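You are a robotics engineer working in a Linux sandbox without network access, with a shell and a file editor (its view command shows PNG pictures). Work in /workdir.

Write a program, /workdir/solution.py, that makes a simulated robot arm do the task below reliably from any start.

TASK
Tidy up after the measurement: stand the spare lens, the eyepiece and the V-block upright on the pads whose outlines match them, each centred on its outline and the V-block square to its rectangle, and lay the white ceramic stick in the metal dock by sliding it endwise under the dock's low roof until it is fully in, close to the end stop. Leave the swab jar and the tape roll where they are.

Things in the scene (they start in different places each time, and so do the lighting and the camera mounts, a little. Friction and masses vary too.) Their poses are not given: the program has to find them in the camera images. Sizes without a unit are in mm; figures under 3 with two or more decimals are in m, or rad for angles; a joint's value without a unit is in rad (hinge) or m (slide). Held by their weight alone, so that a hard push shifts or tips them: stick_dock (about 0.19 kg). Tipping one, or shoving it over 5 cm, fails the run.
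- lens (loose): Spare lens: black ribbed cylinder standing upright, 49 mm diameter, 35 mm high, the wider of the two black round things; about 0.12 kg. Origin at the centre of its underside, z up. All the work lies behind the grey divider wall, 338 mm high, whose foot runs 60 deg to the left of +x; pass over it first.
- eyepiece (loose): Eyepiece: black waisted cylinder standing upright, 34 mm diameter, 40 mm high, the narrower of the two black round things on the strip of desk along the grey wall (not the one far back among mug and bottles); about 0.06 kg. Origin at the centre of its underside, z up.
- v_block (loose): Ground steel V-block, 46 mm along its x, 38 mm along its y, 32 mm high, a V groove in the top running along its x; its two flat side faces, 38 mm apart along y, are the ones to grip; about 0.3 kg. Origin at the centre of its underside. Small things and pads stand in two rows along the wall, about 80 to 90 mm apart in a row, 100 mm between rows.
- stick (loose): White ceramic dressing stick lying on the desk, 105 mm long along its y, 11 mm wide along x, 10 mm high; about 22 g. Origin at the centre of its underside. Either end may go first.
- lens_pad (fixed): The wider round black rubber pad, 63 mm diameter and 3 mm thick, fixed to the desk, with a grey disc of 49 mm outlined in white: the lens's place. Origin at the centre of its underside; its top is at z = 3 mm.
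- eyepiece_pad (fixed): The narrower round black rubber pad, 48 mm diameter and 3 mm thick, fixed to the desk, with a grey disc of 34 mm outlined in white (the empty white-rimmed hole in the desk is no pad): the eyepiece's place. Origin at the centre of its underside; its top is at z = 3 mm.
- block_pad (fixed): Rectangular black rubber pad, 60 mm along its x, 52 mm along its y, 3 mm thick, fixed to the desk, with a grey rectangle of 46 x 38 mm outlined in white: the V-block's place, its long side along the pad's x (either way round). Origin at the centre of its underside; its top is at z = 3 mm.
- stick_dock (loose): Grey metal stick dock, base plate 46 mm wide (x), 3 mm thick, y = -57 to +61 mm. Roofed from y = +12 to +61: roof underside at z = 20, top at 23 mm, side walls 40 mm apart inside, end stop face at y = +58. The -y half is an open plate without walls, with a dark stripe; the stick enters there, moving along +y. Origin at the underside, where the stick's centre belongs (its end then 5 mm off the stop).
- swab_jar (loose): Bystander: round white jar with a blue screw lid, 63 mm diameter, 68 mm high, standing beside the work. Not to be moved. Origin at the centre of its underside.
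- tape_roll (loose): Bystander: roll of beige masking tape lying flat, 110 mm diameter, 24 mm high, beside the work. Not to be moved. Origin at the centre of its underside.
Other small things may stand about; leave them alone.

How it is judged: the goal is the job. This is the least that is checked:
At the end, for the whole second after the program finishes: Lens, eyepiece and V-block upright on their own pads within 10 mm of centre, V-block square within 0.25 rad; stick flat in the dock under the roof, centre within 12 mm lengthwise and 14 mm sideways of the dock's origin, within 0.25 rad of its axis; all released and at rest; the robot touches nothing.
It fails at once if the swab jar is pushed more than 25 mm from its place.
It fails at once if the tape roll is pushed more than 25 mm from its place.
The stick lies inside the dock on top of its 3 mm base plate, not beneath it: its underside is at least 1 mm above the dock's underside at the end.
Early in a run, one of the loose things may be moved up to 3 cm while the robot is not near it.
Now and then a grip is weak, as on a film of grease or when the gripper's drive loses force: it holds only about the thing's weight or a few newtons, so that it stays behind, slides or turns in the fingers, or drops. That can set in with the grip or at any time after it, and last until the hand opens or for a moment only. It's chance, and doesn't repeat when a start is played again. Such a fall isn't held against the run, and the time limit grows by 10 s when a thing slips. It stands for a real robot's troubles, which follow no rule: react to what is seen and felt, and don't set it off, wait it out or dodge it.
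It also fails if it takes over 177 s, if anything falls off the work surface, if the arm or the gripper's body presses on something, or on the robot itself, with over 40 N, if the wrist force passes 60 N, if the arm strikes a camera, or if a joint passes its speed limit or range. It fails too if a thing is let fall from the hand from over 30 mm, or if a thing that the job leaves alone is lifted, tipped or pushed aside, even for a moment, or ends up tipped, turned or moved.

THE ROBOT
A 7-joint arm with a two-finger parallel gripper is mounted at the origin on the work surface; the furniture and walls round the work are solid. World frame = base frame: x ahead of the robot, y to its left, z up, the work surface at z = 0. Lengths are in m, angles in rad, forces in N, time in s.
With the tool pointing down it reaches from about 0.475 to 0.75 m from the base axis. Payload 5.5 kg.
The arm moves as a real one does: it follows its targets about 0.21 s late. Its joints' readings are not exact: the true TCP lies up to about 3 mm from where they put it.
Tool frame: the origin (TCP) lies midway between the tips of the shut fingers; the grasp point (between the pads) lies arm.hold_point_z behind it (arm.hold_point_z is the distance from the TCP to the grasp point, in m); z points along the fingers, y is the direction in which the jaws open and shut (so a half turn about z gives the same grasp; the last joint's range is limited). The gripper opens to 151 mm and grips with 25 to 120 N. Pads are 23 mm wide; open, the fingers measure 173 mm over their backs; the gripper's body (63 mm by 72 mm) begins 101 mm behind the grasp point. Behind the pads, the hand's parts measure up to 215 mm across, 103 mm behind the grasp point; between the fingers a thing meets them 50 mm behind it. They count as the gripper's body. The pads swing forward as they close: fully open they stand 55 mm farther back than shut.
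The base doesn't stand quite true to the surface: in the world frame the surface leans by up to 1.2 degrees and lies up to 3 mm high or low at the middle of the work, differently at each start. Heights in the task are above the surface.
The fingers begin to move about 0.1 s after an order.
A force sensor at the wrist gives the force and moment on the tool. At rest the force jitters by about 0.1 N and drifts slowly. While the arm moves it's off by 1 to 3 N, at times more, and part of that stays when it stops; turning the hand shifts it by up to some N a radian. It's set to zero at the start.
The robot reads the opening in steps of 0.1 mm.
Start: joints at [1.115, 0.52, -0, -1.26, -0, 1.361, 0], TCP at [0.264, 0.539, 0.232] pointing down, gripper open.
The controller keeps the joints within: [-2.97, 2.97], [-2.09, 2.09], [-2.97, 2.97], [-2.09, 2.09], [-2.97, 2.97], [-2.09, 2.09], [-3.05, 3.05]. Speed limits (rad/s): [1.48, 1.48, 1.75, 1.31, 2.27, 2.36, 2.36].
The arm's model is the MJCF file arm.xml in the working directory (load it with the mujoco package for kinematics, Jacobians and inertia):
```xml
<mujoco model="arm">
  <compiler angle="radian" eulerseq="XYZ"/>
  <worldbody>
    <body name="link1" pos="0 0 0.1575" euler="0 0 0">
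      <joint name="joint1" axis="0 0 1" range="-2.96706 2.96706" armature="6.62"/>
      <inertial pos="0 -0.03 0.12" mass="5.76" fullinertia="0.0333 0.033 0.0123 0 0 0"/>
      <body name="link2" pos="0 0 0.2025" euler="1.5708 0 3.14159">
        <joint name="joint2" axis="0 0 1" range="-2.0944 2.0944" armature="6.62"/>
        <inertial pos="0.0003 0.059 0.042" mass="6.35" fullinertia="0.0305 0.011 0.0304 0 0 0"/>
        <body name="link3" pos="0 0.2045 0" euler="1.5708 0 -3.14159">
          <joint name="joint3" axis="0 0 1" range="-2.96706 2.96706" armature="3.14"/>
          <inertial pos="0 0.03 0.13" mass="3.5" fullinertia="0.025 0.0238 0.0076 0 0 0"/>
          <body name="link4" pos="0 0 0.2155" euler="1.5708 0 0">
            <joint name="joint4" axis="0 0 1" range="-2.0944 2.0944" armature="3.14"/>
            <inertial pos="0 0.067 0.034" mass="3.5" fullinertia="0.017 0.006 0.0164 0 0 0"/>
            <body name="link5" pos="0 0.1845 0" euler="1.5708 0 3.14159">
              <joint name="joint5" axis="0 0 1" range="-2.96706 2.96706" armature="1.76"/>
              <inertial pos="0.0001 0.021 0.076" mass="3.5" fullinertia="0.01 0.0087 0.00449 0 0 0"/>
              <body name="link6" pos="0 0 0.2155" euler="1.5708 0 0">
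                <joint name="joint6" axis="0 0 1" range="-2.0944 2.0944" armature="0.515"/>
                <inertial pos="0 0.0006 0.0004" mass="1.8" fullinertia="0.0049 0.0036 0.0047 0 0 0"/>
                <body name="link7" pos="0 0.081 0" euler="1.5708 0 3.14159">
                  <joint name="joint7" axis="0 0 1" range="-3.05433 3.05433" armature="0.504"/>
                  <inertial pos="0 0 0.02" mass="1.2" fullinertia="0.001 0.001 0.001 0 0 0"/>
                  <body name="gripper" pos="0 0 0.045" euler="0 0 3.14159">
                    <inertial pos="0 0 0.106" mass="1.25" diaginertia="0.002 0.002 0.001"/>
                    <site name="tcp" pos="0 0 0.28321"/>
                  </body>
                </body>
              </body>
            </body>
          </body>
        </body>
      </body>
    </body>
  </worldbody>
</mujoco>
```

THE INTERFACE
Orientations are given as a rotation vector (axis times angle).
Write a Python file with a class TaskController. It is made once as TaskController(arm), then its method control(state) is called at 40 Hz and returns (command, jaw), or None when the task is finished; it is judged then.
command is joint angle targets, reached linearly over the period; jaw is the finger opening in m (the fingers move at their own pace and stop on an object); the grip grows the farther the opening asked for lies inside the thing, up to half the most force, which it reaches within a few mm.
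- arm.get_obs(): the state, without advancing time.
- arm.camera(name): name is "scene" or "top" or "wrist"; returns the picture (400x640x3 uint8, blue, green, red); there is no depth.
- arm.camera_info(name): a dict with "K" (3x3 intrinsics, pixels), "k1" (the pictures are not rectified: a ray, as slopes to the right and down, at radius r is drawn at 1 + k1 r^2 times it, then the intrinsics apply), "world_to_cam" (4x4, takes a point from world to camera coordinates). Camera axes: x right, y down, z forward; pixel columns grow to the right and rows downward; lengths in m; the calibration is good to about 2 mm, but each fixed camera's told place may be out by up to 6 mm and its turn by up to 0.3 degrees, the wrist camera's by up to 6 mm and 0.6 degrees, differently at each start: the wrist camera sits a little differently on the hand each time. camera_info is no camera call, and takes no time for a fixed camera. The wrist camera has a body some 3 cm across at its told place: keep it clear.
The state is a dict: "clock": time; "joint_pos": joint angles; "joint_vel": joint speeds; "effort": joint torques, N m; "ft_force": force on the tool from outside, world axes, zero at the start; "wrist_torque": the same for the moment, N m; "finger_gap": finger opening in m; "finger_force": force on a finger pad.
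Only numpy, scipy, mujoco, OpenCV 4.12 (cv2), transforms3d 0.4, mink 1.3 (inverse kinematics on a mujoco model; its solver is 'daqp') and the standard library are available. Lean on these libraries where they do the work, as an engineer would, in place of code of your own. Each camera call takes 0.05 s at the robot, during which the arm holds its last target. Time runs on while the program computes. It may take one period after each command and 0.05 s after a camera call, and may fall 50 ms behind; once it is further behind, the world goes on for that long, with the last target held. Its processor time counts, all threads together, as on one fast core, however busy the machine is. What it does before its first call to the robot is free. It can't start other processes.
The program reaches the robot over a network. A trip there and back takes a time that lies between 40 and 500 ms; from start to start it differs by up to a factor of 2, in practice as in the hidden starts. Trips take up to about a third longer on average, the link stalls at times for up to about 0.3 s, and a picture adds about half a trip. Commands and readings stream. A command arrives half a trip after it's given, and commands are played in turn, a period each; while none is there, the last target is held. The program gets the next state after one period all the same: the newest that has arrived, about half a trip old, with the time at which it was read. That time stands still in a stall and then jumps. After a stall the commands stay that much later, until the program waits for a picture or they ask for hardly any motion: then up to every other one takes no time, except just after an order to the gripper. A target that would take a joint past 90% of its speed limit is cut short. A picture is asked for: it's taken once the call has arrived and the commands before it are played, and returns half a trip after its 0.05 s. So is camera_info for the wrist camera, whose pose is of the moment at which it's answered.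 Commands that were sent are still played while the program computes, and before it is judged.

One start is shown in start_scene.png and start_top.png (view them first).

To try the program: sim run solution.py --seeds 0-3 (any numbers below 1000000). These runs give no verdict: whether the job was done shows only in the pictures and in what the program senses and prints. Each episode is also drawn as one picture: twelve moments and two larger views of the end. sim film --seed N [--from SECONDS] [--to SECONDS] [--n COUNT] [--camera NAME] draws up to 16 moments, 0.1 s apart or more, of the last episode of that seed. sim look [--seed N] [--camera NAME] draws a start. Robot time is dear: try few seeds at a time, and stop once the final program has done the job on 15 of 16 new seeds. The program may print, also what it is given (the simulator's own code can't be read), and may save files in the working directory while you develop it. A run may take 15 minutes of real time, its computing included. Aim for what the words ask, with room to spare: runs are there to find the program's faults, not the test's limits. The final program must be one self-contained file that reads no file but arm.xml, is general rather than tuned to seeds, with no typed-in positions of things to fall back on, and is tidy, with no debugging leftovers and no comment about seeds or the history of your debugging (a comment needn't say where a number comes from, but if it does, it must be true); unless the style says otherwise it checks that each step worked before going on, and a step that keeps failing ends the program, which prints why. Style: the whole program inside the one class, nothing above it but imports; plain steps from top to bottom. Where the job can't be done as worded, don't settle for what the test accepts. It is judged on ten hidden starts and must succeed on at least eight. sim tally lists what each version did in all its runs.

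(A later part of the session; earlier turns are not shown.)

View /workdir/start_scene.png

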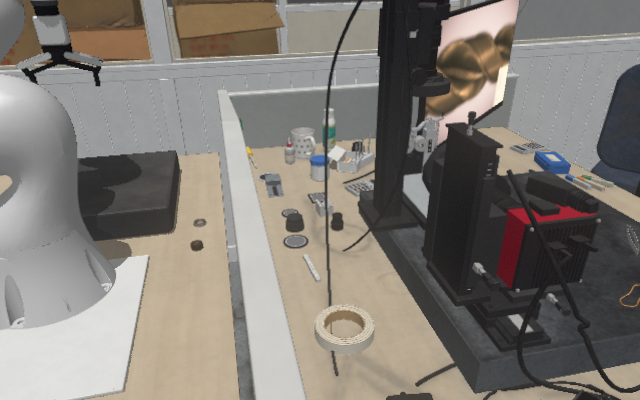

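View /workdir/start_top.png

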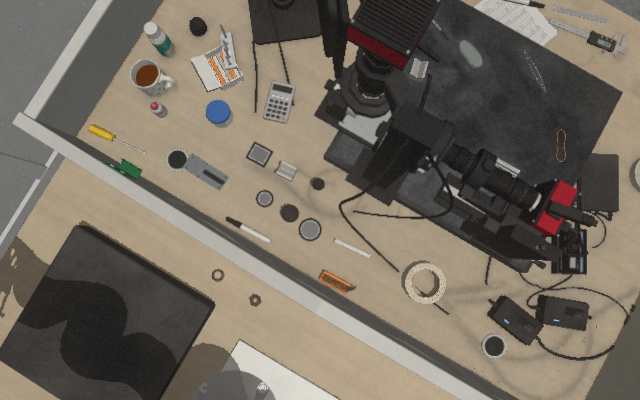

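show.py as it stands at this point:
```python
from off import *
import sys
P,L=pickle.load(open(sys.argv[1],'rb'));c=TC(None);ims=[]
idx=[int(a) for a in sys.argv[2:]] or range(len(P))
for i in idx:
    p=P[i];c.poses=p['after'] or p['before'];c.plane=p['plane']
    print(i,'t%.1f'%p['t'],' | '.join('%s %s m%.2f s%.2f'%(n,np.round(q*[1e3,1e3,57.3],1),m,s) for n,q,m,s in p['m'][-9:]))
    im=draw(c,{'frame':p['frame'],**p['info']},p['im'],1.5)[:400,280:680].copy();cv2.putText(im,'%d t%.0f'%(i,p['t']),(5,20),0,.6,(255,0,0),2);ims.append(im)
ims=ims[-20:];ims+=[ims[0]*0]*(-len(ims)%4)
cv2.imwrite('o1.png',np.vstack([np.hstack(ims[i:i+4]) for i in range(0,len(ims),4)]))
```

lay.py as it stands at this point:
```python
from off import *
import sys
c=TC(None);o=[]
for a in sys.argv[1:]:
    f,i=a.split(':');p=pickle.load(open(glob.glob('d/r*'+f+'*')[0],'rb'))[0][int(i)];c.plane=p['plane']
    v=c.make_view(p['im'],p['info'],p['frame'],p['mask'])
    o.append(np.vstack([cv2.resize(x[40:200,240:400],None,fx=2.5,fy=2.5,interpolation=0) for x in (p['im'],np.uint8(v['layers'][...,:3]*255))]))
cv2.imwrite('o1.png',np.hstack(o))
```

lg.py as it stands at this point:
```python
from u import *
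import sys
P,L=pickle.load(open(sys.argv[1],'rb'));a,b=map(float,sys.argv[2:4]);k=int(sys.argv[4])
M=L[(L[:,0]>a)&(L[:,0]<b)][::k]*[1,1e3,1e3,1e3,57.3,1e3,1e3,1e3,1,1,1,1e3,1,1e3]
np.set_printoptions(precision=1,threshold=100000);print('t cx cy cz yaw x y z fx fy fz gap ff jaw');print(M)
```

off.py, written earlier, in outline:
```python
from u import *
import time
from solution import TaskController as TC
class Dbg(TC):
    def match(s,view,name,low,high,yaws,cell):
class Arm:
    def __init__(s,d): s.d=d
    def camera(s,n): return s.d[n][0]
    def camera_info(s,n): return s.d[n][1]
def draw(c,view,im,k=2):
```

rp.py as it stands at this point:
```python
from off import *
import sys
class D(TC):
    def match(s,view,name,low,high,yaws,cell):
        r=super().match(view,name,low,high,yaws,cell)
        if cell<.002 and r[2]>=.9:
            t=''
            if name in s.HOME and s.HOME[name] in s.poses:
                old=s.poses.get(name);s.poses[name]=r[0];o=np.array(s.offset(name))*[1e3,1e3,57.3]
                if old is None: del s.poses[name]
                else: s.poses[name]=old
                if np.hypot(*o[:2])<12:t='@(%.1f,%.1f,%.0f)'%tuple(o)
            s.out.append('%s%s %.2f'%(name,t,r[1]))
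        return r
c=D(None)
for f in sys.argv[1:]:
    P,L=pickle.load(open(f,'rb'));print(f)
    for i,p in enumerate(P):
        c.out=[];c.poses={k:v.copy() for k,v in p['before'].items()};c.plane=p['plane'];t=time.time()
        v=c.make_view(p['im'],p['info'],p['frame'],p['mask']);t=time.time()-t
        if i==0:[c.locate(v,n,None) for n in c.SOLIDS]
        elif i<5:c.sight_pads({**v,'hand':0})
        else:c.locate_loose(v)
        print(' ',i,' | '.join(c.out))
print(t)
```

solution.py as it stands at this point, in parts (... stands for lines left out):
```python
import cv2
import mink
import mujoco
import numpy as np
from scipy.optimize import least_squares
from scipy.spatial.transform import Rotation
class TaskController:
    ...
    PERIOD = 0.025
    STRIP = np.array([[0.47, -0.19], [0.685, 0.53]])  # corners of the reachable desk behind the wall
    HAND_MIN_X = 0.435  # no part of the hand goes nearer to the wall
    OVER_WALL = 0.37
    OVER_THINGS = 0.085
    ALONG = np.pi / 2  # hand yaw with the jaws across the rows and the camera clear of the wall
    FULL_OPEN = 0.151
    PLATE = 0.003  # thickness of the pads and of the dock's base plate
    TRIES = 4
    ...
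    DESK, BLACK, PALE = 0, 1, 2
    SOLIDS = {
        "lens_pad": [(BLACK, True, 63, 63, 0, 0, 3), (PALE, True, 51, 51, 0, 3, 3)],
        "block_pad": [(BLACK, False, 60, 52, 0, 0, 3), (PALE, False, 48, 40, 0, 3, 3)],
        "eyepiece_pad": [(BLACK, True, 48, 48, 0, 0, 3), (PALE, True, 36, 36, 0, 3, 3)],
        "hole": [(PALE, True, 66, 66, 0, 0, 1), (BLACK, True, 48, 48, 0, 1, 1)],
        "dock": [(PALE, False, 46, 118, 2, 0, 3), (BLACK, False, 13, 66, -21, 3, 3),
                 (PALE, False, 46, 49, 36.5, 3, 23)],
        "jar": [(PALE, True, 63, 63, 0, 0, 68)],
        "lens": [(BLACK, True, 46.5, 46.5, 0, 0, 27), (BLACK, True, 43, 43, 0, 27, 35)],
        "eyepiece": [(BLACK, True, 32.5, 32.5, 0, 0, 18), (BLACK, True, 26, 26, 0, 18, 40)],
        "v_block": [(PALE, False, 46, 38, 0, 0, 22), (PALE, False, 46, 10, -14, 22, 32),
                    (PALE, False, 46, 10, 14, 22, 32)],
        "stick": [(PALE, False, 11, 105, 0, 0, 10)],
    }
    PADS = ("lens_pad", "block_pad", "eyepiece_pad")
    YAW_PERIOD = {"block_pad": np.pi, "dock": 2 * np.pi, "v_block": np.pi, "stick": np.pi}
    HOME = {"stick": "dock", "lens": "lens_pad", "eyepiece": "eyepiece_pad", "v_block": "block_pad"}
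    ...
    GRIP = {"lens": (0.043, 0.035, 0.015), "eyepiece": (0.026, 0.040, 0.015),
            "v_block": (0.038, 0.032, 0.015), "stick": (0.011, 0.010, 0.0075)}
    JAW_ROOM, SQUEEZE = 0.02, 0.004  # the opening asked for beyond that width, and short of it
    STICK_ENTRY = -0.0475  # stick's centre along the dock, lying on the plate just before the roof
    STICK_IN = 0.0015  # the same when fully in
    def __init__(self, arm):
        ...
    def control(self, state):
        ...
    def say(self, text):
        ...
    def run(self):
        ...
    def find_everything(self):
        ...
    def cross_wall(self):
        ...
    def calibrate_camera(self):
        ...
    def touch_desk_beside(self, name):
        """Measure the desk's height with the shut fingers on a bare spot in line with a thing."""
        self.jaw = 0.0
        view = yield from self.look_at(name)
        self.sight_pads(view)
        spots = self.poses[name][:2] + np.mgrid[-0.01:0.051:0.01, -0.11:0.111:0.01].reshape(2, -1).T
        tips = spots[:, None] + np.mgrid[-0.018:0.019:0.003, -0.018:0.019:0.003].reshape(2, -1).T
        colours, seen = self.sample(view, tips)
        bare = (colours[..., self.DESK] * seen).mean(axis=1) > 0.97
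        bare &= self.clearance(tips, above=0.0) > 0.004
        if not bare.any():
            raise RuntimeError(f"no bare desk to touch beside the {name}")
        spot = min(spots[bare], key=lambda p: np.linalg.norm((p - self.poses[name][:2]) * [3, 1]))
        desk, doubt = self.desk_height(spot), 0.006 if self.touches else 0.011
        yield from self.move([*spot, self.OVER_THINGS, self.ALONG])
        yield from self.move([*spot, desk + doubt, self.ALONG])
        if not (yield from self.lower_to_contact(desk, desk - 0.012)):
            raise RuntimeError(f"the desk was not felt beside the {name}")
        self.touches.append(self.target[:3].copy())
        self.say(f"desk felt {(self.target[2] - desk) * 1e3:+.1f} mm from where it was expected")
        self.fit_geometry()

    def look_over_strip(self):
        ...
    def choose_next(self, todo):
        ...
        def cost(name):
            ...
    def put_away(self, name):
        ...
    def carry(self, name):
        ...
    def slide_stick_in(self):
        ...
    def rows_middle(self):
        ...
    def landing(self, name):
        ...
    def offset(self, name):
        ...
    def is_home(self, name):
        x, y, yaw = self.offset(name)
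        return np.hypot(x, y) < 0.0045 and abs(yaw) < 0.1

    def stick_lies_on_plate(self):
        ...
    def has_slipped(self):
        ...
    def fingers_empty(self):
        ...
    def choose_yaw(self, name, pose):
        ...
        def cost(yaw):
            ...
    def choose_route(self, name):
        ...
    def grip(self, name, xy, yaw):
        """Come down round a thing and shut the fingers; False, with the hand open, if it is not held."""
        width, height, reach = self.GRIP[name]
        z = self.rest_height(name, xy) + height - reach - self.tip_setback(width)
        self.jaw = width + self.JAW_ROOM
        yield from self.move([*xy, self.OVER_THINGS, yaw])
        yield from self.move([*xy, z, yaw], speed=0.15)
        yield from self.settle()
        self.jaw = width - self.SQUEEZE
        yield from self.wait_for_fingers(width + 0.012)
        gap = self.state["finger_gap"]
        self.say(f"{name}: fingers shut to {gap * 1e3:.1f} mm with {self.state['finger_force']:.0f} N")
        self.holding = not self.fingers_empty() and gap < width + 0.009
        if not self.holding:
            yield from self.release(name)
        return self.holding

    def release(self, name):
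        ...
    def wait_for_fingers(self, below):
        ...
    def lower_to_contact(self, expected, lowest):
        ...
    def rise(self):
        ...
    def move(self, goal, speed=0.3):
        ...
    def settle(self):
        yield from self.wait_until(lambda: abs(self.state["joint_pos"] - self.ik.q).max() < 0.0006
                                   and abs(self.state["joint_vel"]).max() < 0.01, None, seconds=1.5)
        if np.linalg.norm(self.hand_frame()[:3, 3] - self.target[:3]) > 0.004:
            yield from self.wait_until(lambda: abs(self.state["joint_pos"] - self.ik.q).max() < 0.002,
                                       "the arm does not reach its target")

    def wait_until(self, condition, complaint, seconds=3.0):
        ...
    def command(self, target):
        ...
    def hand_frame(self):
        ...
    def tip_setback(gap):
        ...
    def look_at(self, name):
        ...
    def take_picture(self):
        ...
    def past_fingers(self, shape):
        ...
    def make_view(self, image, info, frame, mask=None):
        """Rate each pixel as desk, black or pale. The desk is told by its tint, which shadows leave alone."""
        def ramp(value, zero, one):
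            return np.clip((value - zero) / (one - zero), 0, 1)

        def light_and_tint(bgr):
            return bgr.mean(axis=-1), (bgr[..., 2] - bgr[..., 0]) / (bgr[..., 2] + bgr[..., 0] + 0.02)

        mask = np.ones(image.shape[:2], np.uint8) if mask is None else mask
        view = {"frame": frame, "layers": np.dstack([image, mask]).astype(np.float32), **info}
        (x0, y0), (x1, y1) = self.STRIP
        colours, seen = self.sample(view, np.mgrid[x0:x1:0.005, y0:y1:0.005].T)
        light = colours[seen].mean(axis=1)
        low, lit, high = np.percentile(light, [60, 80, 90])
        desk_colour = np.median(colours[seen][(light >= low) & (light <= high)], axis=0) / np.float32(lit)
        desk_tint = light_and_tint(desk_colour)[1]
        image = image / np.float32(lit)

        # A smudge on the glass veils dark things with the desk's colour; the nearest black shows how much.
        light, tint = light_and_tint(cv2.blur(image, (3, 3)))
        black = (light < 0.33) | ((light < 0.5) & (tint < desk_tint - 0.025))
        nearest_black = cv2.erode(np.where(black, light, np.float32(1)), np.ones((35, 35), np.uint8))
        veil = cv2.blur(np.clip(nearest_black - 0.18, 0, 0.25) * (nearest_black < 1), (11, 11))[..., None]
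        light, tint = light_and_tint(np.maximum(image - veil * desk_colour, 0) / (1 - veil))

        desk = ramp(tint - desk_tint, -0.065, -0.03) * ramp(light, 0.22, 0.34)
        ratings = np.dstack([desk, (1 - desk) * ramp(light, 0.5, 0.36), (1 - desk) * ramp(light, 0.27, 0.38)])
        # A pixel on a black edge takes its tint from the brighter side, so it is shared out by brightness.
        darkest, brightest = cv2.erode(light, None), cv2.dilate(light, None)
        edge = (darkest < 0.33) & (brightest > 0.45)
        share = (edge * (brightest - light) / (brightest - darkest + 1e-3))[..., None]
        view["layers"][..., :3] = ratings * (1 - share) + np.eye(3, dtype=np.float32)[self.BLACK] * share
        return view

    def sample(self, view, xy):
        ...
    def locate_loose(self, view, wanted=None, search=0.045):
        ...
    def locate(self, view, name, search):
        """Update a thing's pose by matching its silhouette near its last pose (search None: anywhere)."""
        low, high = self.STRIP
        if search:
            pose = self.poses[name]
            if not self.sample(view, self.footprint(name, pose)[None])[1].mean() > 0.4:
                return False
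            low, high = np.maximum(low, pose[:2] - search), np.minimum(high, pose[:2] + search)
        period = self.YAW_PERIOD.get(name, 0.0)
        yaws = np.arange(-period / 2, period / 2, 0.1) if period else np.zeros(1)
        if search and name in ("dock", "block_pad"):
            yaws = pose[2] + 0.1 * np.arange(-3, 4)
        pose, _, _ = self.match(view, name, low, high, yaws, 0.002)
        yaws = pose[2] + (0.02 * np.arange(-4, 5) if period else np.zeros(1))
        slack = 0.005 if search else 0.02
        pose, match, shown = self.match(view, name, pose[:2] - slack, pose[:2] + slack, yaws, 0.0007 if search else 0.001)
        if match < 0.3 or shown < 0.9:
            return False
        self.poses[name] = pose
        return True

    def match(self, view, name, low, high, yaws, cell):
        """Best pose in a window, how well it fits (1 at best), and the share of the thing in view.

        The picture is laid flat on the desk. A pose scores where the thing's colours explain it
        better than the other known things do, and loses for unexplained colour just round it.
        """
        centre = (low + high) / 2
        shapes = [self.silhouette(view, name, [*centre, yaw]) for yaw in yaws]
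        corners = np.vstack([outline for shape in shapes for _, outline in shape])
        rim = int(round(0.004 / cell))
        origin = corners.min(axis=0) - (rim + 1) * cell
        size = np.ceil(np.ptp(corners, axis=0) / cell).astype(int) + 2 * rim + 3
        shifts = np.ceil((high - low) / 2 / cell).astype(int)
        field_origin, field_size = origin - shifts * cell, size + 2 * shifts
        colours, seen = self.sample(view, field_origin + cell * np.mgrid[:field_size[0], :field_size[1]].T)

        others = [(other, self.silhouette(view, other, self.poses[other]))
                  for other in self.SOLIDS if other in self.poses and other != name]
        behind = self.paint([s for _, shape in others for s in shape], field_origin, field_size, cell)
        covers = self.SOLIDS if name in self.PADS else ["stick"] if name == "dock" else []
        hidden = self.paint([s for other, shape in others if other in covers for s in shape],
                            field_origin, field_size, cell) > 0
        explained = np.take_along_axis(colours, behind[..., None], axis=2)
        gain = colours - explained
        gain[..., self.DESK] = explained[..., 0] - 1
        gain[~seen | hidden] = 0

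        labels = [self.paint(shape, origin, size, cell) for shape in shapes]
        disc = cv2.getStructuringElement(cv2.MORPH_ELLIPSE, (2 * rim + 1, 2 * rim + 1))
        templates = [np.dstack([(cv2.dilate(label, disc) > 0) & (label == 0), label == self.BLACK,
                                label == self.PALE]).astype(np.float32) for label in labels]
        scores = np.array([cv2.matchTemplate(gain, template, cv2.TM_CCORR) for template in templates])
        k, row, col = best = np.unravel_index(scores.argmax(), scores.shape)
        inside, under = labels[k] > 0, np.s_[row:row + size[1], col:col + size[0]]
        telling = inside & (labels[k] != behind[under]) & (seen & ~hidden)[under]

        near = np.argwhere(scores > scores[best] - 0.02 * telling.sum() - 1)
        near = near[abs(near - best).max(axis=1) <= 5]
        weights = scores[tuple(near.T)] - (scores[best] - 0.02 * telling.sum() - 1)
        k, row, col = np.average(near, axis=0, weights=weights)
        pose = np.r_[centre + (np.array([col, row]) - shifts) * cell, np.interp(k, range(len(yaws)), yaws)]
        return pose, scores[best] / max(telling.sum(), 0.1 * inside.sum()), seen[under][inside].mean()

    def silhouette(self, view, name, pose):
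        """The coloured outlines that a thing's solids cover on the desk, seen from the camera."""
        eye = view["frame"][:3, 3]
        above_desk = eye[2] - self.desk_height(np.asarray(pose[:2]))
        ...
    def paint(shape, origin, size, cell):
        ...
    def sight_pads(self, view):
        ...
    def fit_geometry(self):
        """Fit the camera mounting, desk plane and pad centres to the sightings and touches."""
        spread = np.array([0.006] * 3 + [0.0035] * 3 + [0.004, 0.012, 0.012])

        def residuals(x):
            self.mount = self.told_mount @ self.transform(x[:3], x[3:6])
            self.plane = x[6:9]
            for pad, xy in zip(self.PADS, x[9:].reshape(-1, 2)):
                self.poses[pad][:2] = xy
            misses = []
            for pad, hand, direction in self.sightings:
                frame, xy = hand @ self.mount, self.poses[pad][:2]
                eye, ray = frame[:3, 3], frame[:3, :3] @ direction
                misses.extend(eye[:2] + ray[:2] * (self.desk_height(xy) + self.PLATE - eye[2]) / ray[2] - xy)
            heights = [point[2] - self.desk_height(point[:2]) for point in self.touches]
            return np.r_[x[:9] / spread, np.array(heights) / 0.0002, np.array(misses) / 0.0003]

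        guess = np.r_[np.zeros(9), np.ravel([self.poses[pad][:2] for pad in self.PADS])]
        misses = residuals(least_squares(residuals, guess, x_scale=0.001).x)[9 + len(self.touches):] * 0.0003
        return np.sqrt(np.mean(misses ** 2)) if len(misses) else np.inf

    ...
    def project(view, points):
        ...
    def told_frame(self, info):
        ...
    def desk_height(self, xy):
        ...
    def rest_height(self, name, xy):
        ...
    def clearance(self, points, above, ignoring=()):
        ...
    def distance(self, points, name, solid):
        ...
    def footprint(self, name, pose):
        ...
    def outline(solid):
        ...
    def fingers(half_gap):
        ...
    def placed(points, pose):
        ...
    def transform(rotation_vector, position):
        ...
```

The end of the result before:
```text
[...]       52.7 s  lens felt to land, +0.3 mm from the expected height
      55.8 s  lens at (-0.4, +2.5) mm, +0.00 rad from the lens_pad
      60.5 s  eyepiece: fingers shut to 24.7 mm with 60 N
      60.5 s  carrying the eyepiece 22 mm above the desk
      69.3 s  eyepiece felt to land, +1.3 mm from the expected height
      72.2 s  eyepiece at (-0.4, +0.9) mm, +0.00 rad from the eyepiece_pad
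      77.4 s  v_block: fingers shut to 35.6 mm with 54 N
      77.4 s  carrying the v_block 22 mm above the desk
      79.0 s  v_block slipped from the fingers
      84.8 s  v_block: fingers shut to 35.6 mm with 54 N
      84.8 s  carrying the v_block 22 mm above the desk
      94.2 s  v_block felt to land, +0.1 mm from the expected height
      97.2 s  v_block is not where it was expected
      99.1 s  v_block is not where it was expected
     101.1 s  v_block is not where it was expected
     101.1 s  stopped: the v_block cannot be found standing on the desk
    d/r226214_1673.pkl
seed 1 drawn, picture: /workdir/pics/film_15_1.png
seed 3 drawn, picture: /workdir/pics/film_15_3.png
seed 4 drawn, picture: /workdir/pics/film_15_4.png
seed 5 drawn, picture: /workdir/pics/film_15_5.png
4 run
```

```bash
cd /workdir; python show.py d/r226214_1673.pkl 12 13 14 15 16| cut -c1-250; python lay.py 1673:14 1673:15 1393:17 1393:18; python lg.py d/r226214_1673.pkl 76.5 79.3 3;  python lg.py d/r226238_1674.pkl 60.5 62.6 3
```

View /workdir/o1.png

```text
12 t74.4 eyepiece [635.7 128.9   0. ] m0.88 s0.48 | v_block [648.4 301.1  82.3] m0.90 s1.00 | stick [528.4 404.8   3.7] m0.57 s0.34
13 t81.8 eyepiece [635.7 128.5   0. ] m0.87 s0.72 | v_block [653.9 300.   82.5] m0.81 s1.00
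14 t97.2 lens [528.3 150.9   0. ] m0.76 s0.97 | v_block [532.9 228.9  80.2] m0.12 s1.00
15 t99.1 lens [527.6 150.8   0. ] m0.62 s1.00 | v_block [532.2 228.9  80.4] m-0.10 s1.00
16 t101.1 dock [526.2 -52.9  -4.1] m0.76 s0.57 | lens [527.  154.1   0. ] m0.59 s1.00 | eyepiece [634.6 128.2   0. ] m0.83 s0.80 | v_block [497.3 365.9   2.6] m0.00 s0.00
t cx cy cz yaw x y z fx fy fz gap ff jaw
[[ 76.5 648.4 301.1  17.4  82.3 648.3 301.   18.9   0.2   0.1  -0.4  58.    0.   58. ]
 [ 76.6 648.4 301.1  17.4  82.3 648.4 301.   18.1   0.2   0.1  -0.   58.    0.   58. ]
 [ 76.7 648.4 301.1  17.4  82.3 648.4 301.   17.8   0.1  -0.1   0.   58.    0.   58. ]
 [ 76.7 648.4 301.1  17.4  82.3 648.4 301.1  17.6   0.2  -0.2  -0.1  58.    0.   34. ]
 [ 76.8 648.4 301.1  17.4  82.3 648.4 301.   17.5   0.3   0.   -0.   58.    0.   34. ]
 [ 76.9 648.4 301.1  17.4  82.3 648.4 301.   17.5   0.3  -0.    0.   58.    0.   34. ]
 [ 77.  648.4 301.1  17.4  82.3 648.4 301.1  17.5   0.2  -0.1   0.   58.    0.   34. ]
 [ 77.  648.4 301.1  17.4  82.3 648.4 301.1  17.5   0.2  -0.   -0.   58.    0.   34. ]
 [ 77.1 648.4 301.1  17.4  82.3 648.4 301.1  17.5   0.2  -0.2  -0.1  46.3   0.   34. ]
 [ 77.2 648.4 301.1  17.4  82.3 648.3 301.1  17.5  -4.7   0.4  32.   36.4  37.8  34. ]
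 [ 77.3 648.4 301.1  17.4  82.3 648.6 301.1  17.9  -1.2   0.1  10.6  35.6  54.3  34. ]
 [ 77.3 648.4 301.1  17.4  82.3 648.6 301.2  17.9  -1.3   0.1  10.3  35.6  54.3  34. ]
 [ 77.4 648.4 301.1  17.7  82.3 648.5 301.2  17.8  -0.7   0.2   7.3  35.6  54.3  34. ]
 [ 77.5 648.4 301.1  21.1  82.3 648.5 301.2  17.8  -0.6   0.3   7.4  35.6  54.4  34. ]
 [ 77.6 648.4 301.1  27.3  82.3 648.5 301.2  17.6   0.4   0.3   3.4  36.6  32.1  34. ]
 [ 77.6 648.4 301.1  33.9  82.3 648.5 301.2  17.6   0.4   0.3   3.4  36.6  31.2  34. ]
 [ 77.7 648.4 301.1  38.5  82.3 648.5 301.2  17.7   0.6   0.3   2.8  36.6  31.1  34. ]
 [ 77.8 648.3 301.   39.4  82.2 648.3 301.1  17.9   0.7   0.1  -2.8  36.6  30.4  34. ]
 [ 77.8 646.8 300.1  39.4  82.2 648.2 301.   18.6   0.4  -0.3  -3.   36.6  29.8  34. ]
 [ 77.9 643.6 298.1  39.4  82.2 648.2 301.   22.1   0.1   0.   -2.5  36.6  27.1  34. ]
 [ 78.  638.8 295.1  39.4  82.1 648.3 301.   26.8   0.5  -0.5  -1.6  36.6  23.7  34. ]
 [ 78.1 632.6 291.1  39.4  81.9 648.3 301.   29.5   0.   -0.2  -1.5  36.6  21.2  34. ]
 [ 78.2 630.2 289.6  39.4  81.9 648.3 301.   35.3   2.   -0.2   0.7  34.    0.   34. ]
 [ 78.2 630.2 289.6  39.4  81.9 647.8 300.6  37.1   0.8  -0.1   0.3  34.    0.   34. ]
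 [ 78.3 630.2 289.6  39.4  81.9 646.1 299.6  38.2   0.8   0.2   0.5  34.    0.   34. ]
 [ 78.4 630.2 289.6  39.4  81.9 643.3 297.9  38.8   0.5  -0.1   0.3  34.    0.   34. ]
 [ 78.5 630.2 289.6  39.4  81.9 639.3 295.4  39.1  -0.1   0.5   0.5  34.    0.   34. ]
 [ 78.5 630.2 289.6  39.4  81.9 637.1 293.9  39.2  -0.4  -0.2   0.2  34.    0.   34. ]
 [ 78.6 630.2 289.6  39.4  81.9 633.1 291.4  39.4  -0.3   0.4   0.1  34.    0.   34. ]
 [ 78.7 630.2 289.6  39.4  81.9 631.7 290.6  39.4  -0.3  -0.1   0.   34.    0.   34. ]
 [ 78.8 630.2 289.6  39.4  81.9 631.2 290.2  39.5  -0.1  -0.2  -0.2  34.    0.   34. ]
 [ 78.8 630.2 289.6  39.4  81.9 630.7 290.   39.4   0.1  -0.1  -0.1  34.    0.   34. ]
 [ 78.9 630.2 289.6  39.4  81.9 630.4 289.8  39.4   0.2  -0.2  -0.2  34.    0.   34. ]
 [ 79.  630.2 289.6  39.4  81.9 630.3 289.7  39.4   0.3  -0.1  -0.1  34.    0.   58. ]
 [ 79.1 630.2 289.6  39.4  81.9 630.2 289.6  39.4   0.3  -0.1  -0.2  34.    0.   58. ]
 [ 79.1 630.2 289.6  39.4  81.9 630.2 289.6  39.4   0.4  -0.1  -0.1  34.    0.   58. ]
 [ 79.2 630.2 289.6  39.4  81.9 630.2 289.6  39.4   0.3  -0.1  -0.1  34.    0.   58. ]
 [ 79.3 630.2 289.6  39.4  81.9 630.2 289.6  39.4   0.3  -0.1  -0.1  34.    0.   58. ]]
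t cx cy cz yaw x y z fx fy fz gap ff jaw
[[ 60.5 535.6 229.6  15.1  91.1 535.6 229.6  15.9  -0.2  -0.4   0.1  58.    0.   58. ]
 [ 60.6 535.6 229.6  15.1  91.1 535.6 229.6  15.5  -0.2  -0.3   0.2  58.    0.   58. ]
 [ 60.6 535.6 229.6  15.1  91.1 535.6 229.6  15.3  -0.1  -0.2   0.3  58.    0.   34. ]
 [ 60.7 535.6 229.6  15.1  91.1 535.6 229.6  15.2  -0.1  -0.3   0.4  58.    0.   34. ]
 [ 60.8 535.6 229.6  15.1  91.1 535.6 229.6  15.2  -0.1  -0.3   0.3  58.    0.   34. ]
 [ 60.9 535.6 229.6  15.1  91.1 535.6 229.6  15.1  -0.1  -0.3   0.3  58.    0.   34. ]
 [ 61.  535.6 229.6  15.1  91.1 535.6 229.6  15.1  -0.1  -0.2   0.2  58.    0.   34. ]
 [ 61.  535.6 229.6  15.1  91.1 535.6 229.6  15.1  -0.1  -0.2   0.1  49.    0.   34. ]
 [ 61.1 535.6 229.6  15.1  91.1 535.6 229.6  15.1  -2.4   0.4  23.2  37.3  17.5  34. ]
 [ 61.2 535.6 229.6  15.1  91.1 535.7 229.7  15.6  -2.9   0.1  16.   35.6  54.2  34. ]
 [ 61.2 535.6 229.6  15.1  91.1 535.7 229.7  15.6  -2.8   0.2  15.9  35.6  54.3  34. ]
 [ 61.3 535.6 229.6  15.4  91.1 535.7 229.7  15.4  -0.4   0.1  -0.2  36.6  34.8  34. ]
 [ 61.4 535.6 229.6  18.8  91.1 535.7 229.7  15.2  -0.   -0.1   1.1  37.3  15.1  34. ]
 [ 61.5 535.6 229.6  25.   91.1 535.6 229.7  15.2   0.2  -0.1   1.7  37.4  14.1  34. ]
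 [ 61.6 535.6 229.6  31.6  91.1 535.7 229.7  15.2   0.3  -0.    1.7  37.4  14.   34. ]
 [ 61.6 535.6 229.6  36.2  91.1 535.6 229.7  15.2   0.3  -0.1  -0.1  37.4  13.9  34. ]
 [ 61.7 535.7 229.5  37.1  91.1 535.6 229.6  15.4   0.2  -0.5  -1.5  37.4  13.7  34. ]
 [ 61.8 536.8 228.3  37.1  91.2 535.5 229.6  17.2   0.6  -0.6  -1.7  37.4  13.   34. ]
 [ 61.8 539.4 225.6  37.1  91.5 535.5 229.6  20.8   0.7  -0.4  -1.3  37.4  11.8  34. ]
 [ 61.9 543.2 221.5  37.1  91.9 535.6 229.6  26.5   0.5   0.1  -0.5  37.3   9.6  34. ]
 [ 62.  548.2 216.2  37.1  92.5 535.7 229.6  30.4   0.5  -0.5  -0.1  36.7  12.6  34. ]
 [ 62.1 550.1 214.1  37.   92.7 535.8 229.5  33.4  -0.   -0.1   1.2  34.    0.   34. ]
 [ 62.1 550.1 214.1  37.   92.7 536.4 228.9  35.2  -0.    0.6   0.4  34.    0.   34. ]
 [ 62.2 550.1 214.1  37.   92.7 537.9 227.3  36.1   0.1   0.4   0.3  34.    0.   34. ]
 [ 62.3 550.1 214.1  37.   92.7 540.4 224.6  36.6  -0.6   0.7   0.5  34.    0.   34. ]
 [ 62.4 550.1 214.1  37.   92.7 543.8 220.9  36.8   0.5  -0.6  -0.1  34.    0.   34. ]
 [ 62.5 550.1 214.1  37.   92.7 546.8 217.7  36.9   0.2  -0.6   0.1  34.    0.   34. ]
 [ 62.5 550.1 214.1  37.   92.7 548.4 216.   37.   -0.   -0.4   0.5  34.    0.   34. ]]
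```

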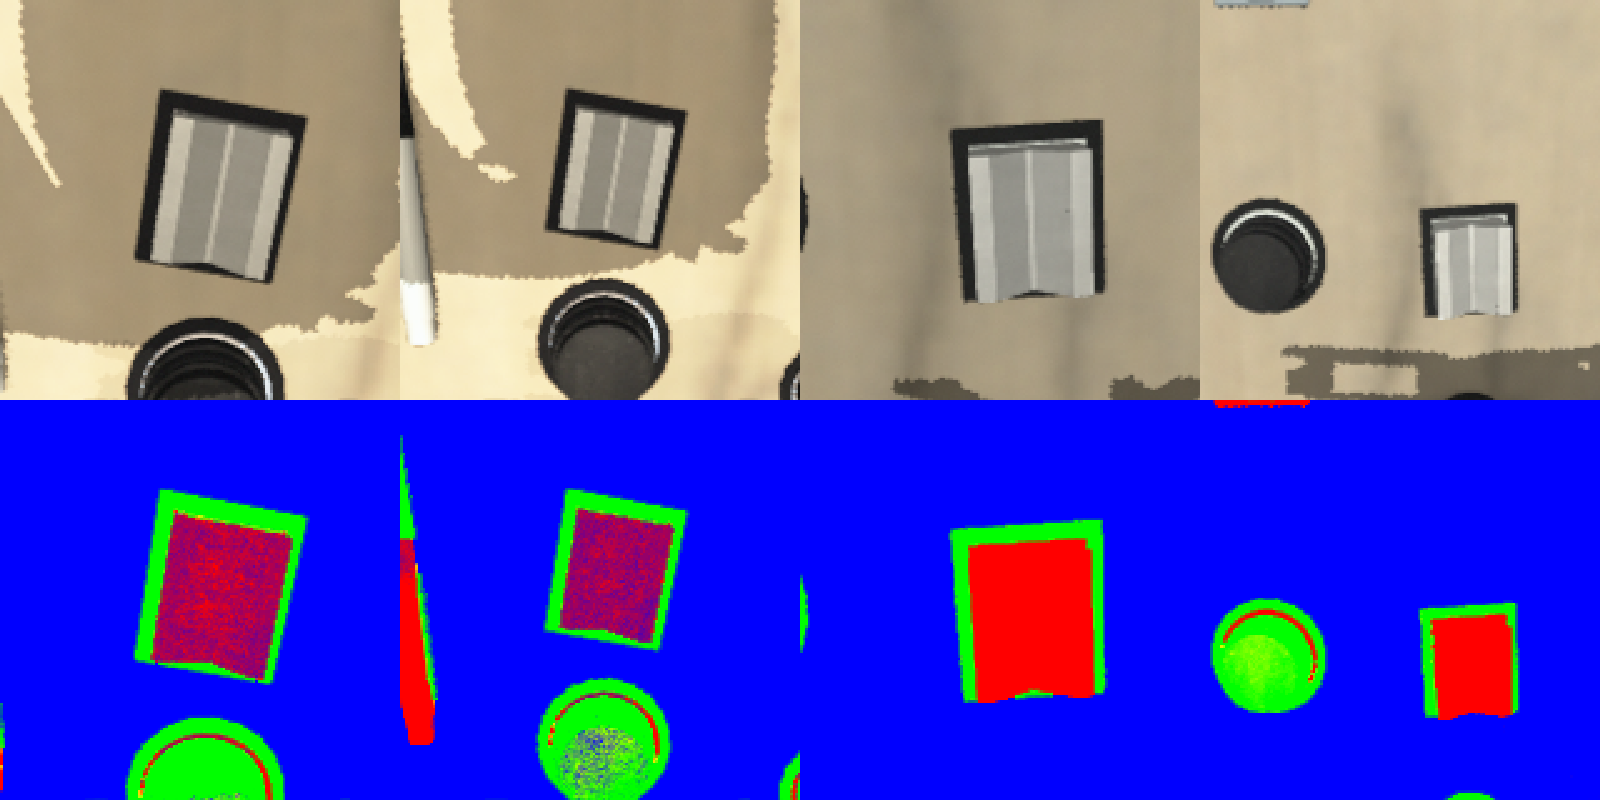

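```bash
cd /workdir; cat > a10.py <<'E'
from off import *
c=TC(None)
for f,i in (('1673',14),('1673',15),('1673',13),('1673',12),('1393',17)):
    p=pickle.load(open(glob.glob('d/r*'+f+'*')[0],'rb'))[0][i];c.plane=p['plane']
    v={'frame':p['frame'],**p['info'],'layers':np.dstack([p['im'],p['mask']]).astype(np.float32)}
    col,seen=c.sample(v,np.mgrid[.47:.685:.002,-.19:.53:.002].T);col=col[seen];print(f,i)
    for b in range(60,230,12):
        k=col[(col[:,0]>=b)&(col[:,0]<b+12)]
        if len(k)>60:print('  ',len(k),np.median(k,0).round(),np.median((k[:,2]-k[:,0])/(k[:,2]+k[:,0]+4)).round(3))
E
python a10.py
```

```text
1673 14
   237 [64. 70. 74.] 0.071
   225 [106. 133. 150.] 0.17
   2979 [116. 148. 167.] 0.174
   730 [122. 152. 170.] 0.166
   83 [137. 156. 163.] 0.075
   105 [150. 184. 206.] 0.164
   390 [164. 205. 225.] 0.157
   1351 [175. 221. 237.] 0.148
   1211 [189. 230. 245.] 0.129
   1897 [195. 236. 249.] 0.119
1673 15
   417 [64. 70. 74.] 0.069
   103 [77. 86. 91.] 0.071
   67 [ 90. 106. 118.] 0.148
   227 [104. 131. 147.] 0.17
   3066 [116. 148. 166.] 0.174
   700 [122. 152. 171.] 0.167
   108 [137. 159. 166.] 0.075
   187 [151. 188. 210.] 0.166
   535 [164. 206. 226.] 0.158
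   1981 [175. 220. 237.] 0.148
   1825 [189. 231. 245.] 0.129
   2663 [195. 236. 249.] 0.119
1673 13
   852 [ 91. 114. 127.] 0.167
   5206 [102. 130. 146.] 0.175
   343 [112. 126. 131.] 0.076
   129 [127. 153. 172.] 0.165
   350 [139. 172. 193.] 0.165
   867 [153. 194. 218.] 0.173
   643 [165. 211. 230.] 0.164
   881 [170. 218. 235.] 0.157
1673 12
   73 [ 80.  98. 109.] 0.166
   700 [ 91. 114. 128.] 0.168
   5384 [101. 130. 146.] 0.176
   321 [112. 125. 131.] 0.075
   120 [126. 148. 156.] 0.101
   366 [139. 172. 192.] 0.166
   956 [152. 194. 217.] 0.174
   658 [165. 211. 229.] 0.164
   826 [170. 217. 235.] 0.157
   64 [234. 243. 238.] 0.009
1393 17
   318 [69. 82. 89.] 0.123
   344 [73. 88. 95.] 0.128
   85 [ 90. 105. 114.] 0.123
   134 [105. 126. 136.] 0.126
   852 [115. 138. 148.] 0.126
   4603 [129. 156. 169.] 0.132
   2112 [133. 160. 174.] 0.13
   189 [150. 158. 159.] 0.031
   137 [174. 184. 185.] 0.031
```

```bash
cd /workdir; python - <<'E'
s=open('solution.py').read()
def rep(a,b):
    global s
    assert s.count(a)==1,a
    s=s.replace(a,b)
a=s.index('        mask = np.ones(image.shape[:2]');b=s.index('        # A smudge')
s=s[:a]+'''        # Highlights are compressed, which would take the tint out of a brightly lit desk.
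        levels = np.minimum(np.arange(256, dtype=np.float32), 253) / 255
        image = np.where(levels > 0.8, 0.8 + 0.2 * np.arctanh(np.maximum(levels - 0.8, 0) / 0.2), levels)[image]

        mask = np.ones(image.shape[:2], np.uint8) if mask is None else mask
        view = {"frame": frame, "layers": np.dstack([image, mask]), **info}
        (x0, y0), (x1, y1) = self.STRIP
        colours, seen = self.sample(view, np.mgrid[x0:x1:0.005, y0:y1:0.005].T)
        light, tint = light_and_tint(colours[seen])
        desk_tint = np.percentile(tint, 60)
        bare = abs(tint - desk_tint) < 0.025
        desk_colour = np.median(colours[seen][bare] / light[bare, None], axis=0)
        image /= np.percentile(light[bare], 97)

'''+s[b:]
rep('''        return pose, scores[best] / max(telling.sum(), 0.1 * inside.sum()), seen[under][inside].mean()''',
'''        return pose, evidence / max(telling.sum(), 0.1 * inside.sum()), seen[under][inside].mean()''')
rep('''
        near = np.argwhere(scores > scores[best] - 0.02 * telling.sum() - 1)
        near = near[abs(near - best).max(axis=1) <= 5]
        weights = scores[tuple(near.T)] - (scores[best] - 0.02 * telling.sum() - 1)
        k, row, col = np.average(near, axis=0, weights=weights)
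''','''        evidence = (gain[under] * templates[k])[inside].sum()

        peak = scores - (scores[best] - 0.02 * telling.sum() - 1)
        near = np.argwhere(peak > 0)
        near = near[abs(near - best).max(axis=1) <= 5]
        k, row, col = np.average(near, axis=0, weights=peak[tuple(near.T)])
''')
rep('match < 0.3','match < 0.35')
rep('0.006 if self.touches else 0.011','0.009 if self.touches else 0.012')
rep('np.hypot(x, y) < 0.0045','np.hypot(x, y) < 0.005')
rep('''        self.jaw = width - self.SQUEEZE
        yield from self.wait_for_fingers(width + 0.012)
''','''        for self.jaw in np.linspace(self.jaw, width - self.SQUEEZE, 18):
            yield self.command(self.target)
        yield from self.wait_for_fingers(width + 0.004)
''')
rep('gap < width + 0.009','gap < width + 0.004')
rep('''.max() < 0.01, None, seconds=1.5)''','''.max() < 0.01, None, seconds=2.5)''')
rep('x_scale=0.001)','x_scale=0.001, loss="soft_l1", f_scale=2.0)')
open('solution.py','w').write(s)
E
python rp.py d/r224962_1394.pkl d/r2262*
```

```text
d/r224962_1394.pkl
  0 lens_pad 0.82 | block_pad 0.80 | eyepiece_pad 0.77 | hole 0.89 | dock 0.92 | jar 0.82 | lens 0.90 | eyepiece 0.87 | v_block 0.93 | stick 0.90
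  1 lens_pad 0.88 | block_pad 0.90 | eyepiece_pad 0.87
  2 lens_pad 0.90 | block_pad 0.93 | eyepiece_pad 0.91
  3 lens_pad 0.92 | block_pad 0.93 | eyepiece_pad 0.90
  4 lens_pad 0.92 | block_pad 0.92 | eyepiece_pad 0.89
  5 dock 0.96
  6 stick 0.89
  7 lens 0.91 | eyepiece 0.86 | v_block 0.88
  8 lens 0.91 | v_block 0.90
  9 lens 0.90 | v_block 0.92
  10 lens 0.93 | v_block 0.92
d/r226214_1673.pkl
  0 lens_pad 0.81 | block_pad 0.82 | eyepiece_pad 0.76 | hole 0.89 | dock 0.92 | jar 0.75 | lens 0.87 | eyepiece 0.84 | v_block 0.86 | stick 0.82
  1 lens_pad 0.87 | block_pad 0.87 | eyepiece_pad 0.85
  2 lens_pad 0.91 | block_pad 0.90 | eyepiece_pad 0.88
  3 lens_pad 0.89 | block_pad 0.90 | eyepiece_pad 0.88
  4 lens_pad 0.89 | block_pad 0.91 | eyepiece_pad 0.85
  5 stick 0.82
  6 dock 0.93
  7 lens 0.94 | eyepiece 0.91 | v_block 0.87
  8 lens 0.95
  9 lens@(-0.4,2.6,0) 0.91 | eyepiece 0.94
  10 eyepiece 0.97
  11 lens@(9.6,1.0,0) 0.91 | eyepiece@(-0.5,1.1,0) 0.92
  12 v_block 0.92
  13 v_block 0.92
  14 lens@(0.4,0.6,0) 0.91 | v_block@(0.8,-0.6,0) 0.77
  15 lens@(-0.4,0.5,0) 0.86 | v_block@(0.7,0.1,0) 0.61
  16 lens@(-0.9,3.5,0) 0.76 | v_block@(0.6,0.8,-0) 0.25
d/r226225_1672.pkl
  0 lens_pad 0.82 | block_pad 0.80 | eyepiece_pad 0.77 | hole 0.88 | dock 0.92 | jar 0.81 | lens 0.88 | eyepiece 0.79 | v_block 0.85 | stick 0.75
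  1 lens_pad 0.87 | block_pad 0.88 | eyepiece_pad 0.89
  2 lens_pad 0.91 | block_pad 0.91 | eyepiece_pad 0.93
  3 lens_pad 0.88 | block_pad 0.91 | eyepiece_pad 0.93
  4 lens_pad 0.88 | block_pad 0.92 | eyepiece_pad 0.92
  5 stick 0.82
  6 dock 0.94
  7 lens 0.93 | eyepiece 0.94 | v_block 0.93
  8 lens 0.95 | eyepiece 0.98
  9 eyepiece@(0.5,0.6,0) 0.95
  10 lens 0.96
  11 dock 0.87 | lens@(0.4,1.8,0) 0.88
  12 eyepiece@(0.3,-1.1,0) 0.97 | v_block 0.95
  13 eyepiece@(1.1,-0.3,0) 0.95 | v_block@(0.0,0.0,-0) 0.73
  14 dock 0.95
  15 stick 0.81
  16 stick 0.82
  17 dock 0.72 | stick@(-0.7,-1.6,-0) 0.68
  18 lens@(-0.5,0.3,0) 0.83 | eyepiece@(-0.3,0.2,0) 0.95 | v_block@(0.4,2.2,0) 0.60
d/r226237_1676.pkl
  0 lens_pad 0.83 | block_pad 0.81 | eyepiece_pad 0.80 | hole 0.89 | dock 0.93 | jar 0.76 | lens 0.88 | eyepiece 0.82 | v_block 0.83 | stick 0.82
  1 lens_pad 0.89 | block_pad 0.89 | eyepiece_pad 0.86
  2 lens_pad 0.92 | block_pad 0.92 | eyepiece_pad 0.91
  3 lens_pad 0.91 | block_pad 0.91 | eyepiece_pad 0.88
  4 lens_pad 0.89 | block_pad 0.91 | eyepiece_pad 0.89
  5 stick 0.79
  6 dock 0.95
  7 lens 0.90 | eyepiece 0.89 | v_block 0.88
  8 lens 0.90 | eyepiece 0.93
  9 eyepiece@(0.4,1.3,0) 0.91
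  10 lens 0.90 | v_block 0.75
  11 lens@(-1.2,2.6,0) 0.78
  12 v_block 0.92
  13 lens@(-2.6,0.5,0) 0.79 | eyepiece@(0.5,0.5,0) 0.89 | v_block@(0.7,0.1,0) 0.65
  14 dock 0.94
  15 stick 0.79
  16 stick 0.80
  17 dock 0.92 | stick@(-0.7,-1.0,1) 0.78
  18 dock 0.80 | lens@(-3.5,3.0,0) 0.84 | eyepiece@(-0.3,0.4,0) 0.85 | v_block@(0.7,0.1,0) 0.73
d/r226238_1674.pkl
  0 lens_pad 0.82 | block_pad 0.80 | eyepiece_pad 0.77 | hole 0.89 | dock 0.92 | jar 0.82 | lens 0.90 | eyepiece 0.87 | v_block 0.93 | stick 0.90
  1 lens_pad 0.88 | block_pad 0.90 | eyepiece_pad 0.87
  2 lens_pad 0.90 | block_pad 0.92 | eyepiece_pad 0.90
  3 lens_pad 0.92 | block_pad 0.93 | eyepiece_pad 0.90
  4 lens_pad 0.92 | block_pad 0.92 | eyepiece_pad 0.89
  5 dock 0.96
  6 stick 0.86
  7 lens 0.91 | eyepiece 0.86 | v_block 0.87
  8 lens 0.92 | v_block 0.92
  9 lens@(-0.9,1.6,0) 0.77
  10 lens@(-2.1,-1.6,0) 0.83 | v_block 0.95
  11 v_block 0.96
  12 v_block@(0.0,0.0,0) 0.77
  13 eyepiece 0.88 | v_block@(-0.6,-0.5,-0) 0.87
  14 eyepiece@(-0.3,0.3,0) 0.91 | v_block@(-0.4,-0.0,0) 0.88
  15 dock 0.96
  16 stick 0.84
  17 dock 0.96 | lens@(-2.1,-0.1,0) 0.77 | stick 0.87
  18 dock 0.91 | stick@(-0.1,-1.9,1) 0.76
  19 lens@(-2.7,-0.6,0) 0.87 | eyepiece@(-1.0,-0.5,0) 0.85 | v_block@(-0.4,-0.3,1) 0.80
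0.02024245262145996
```

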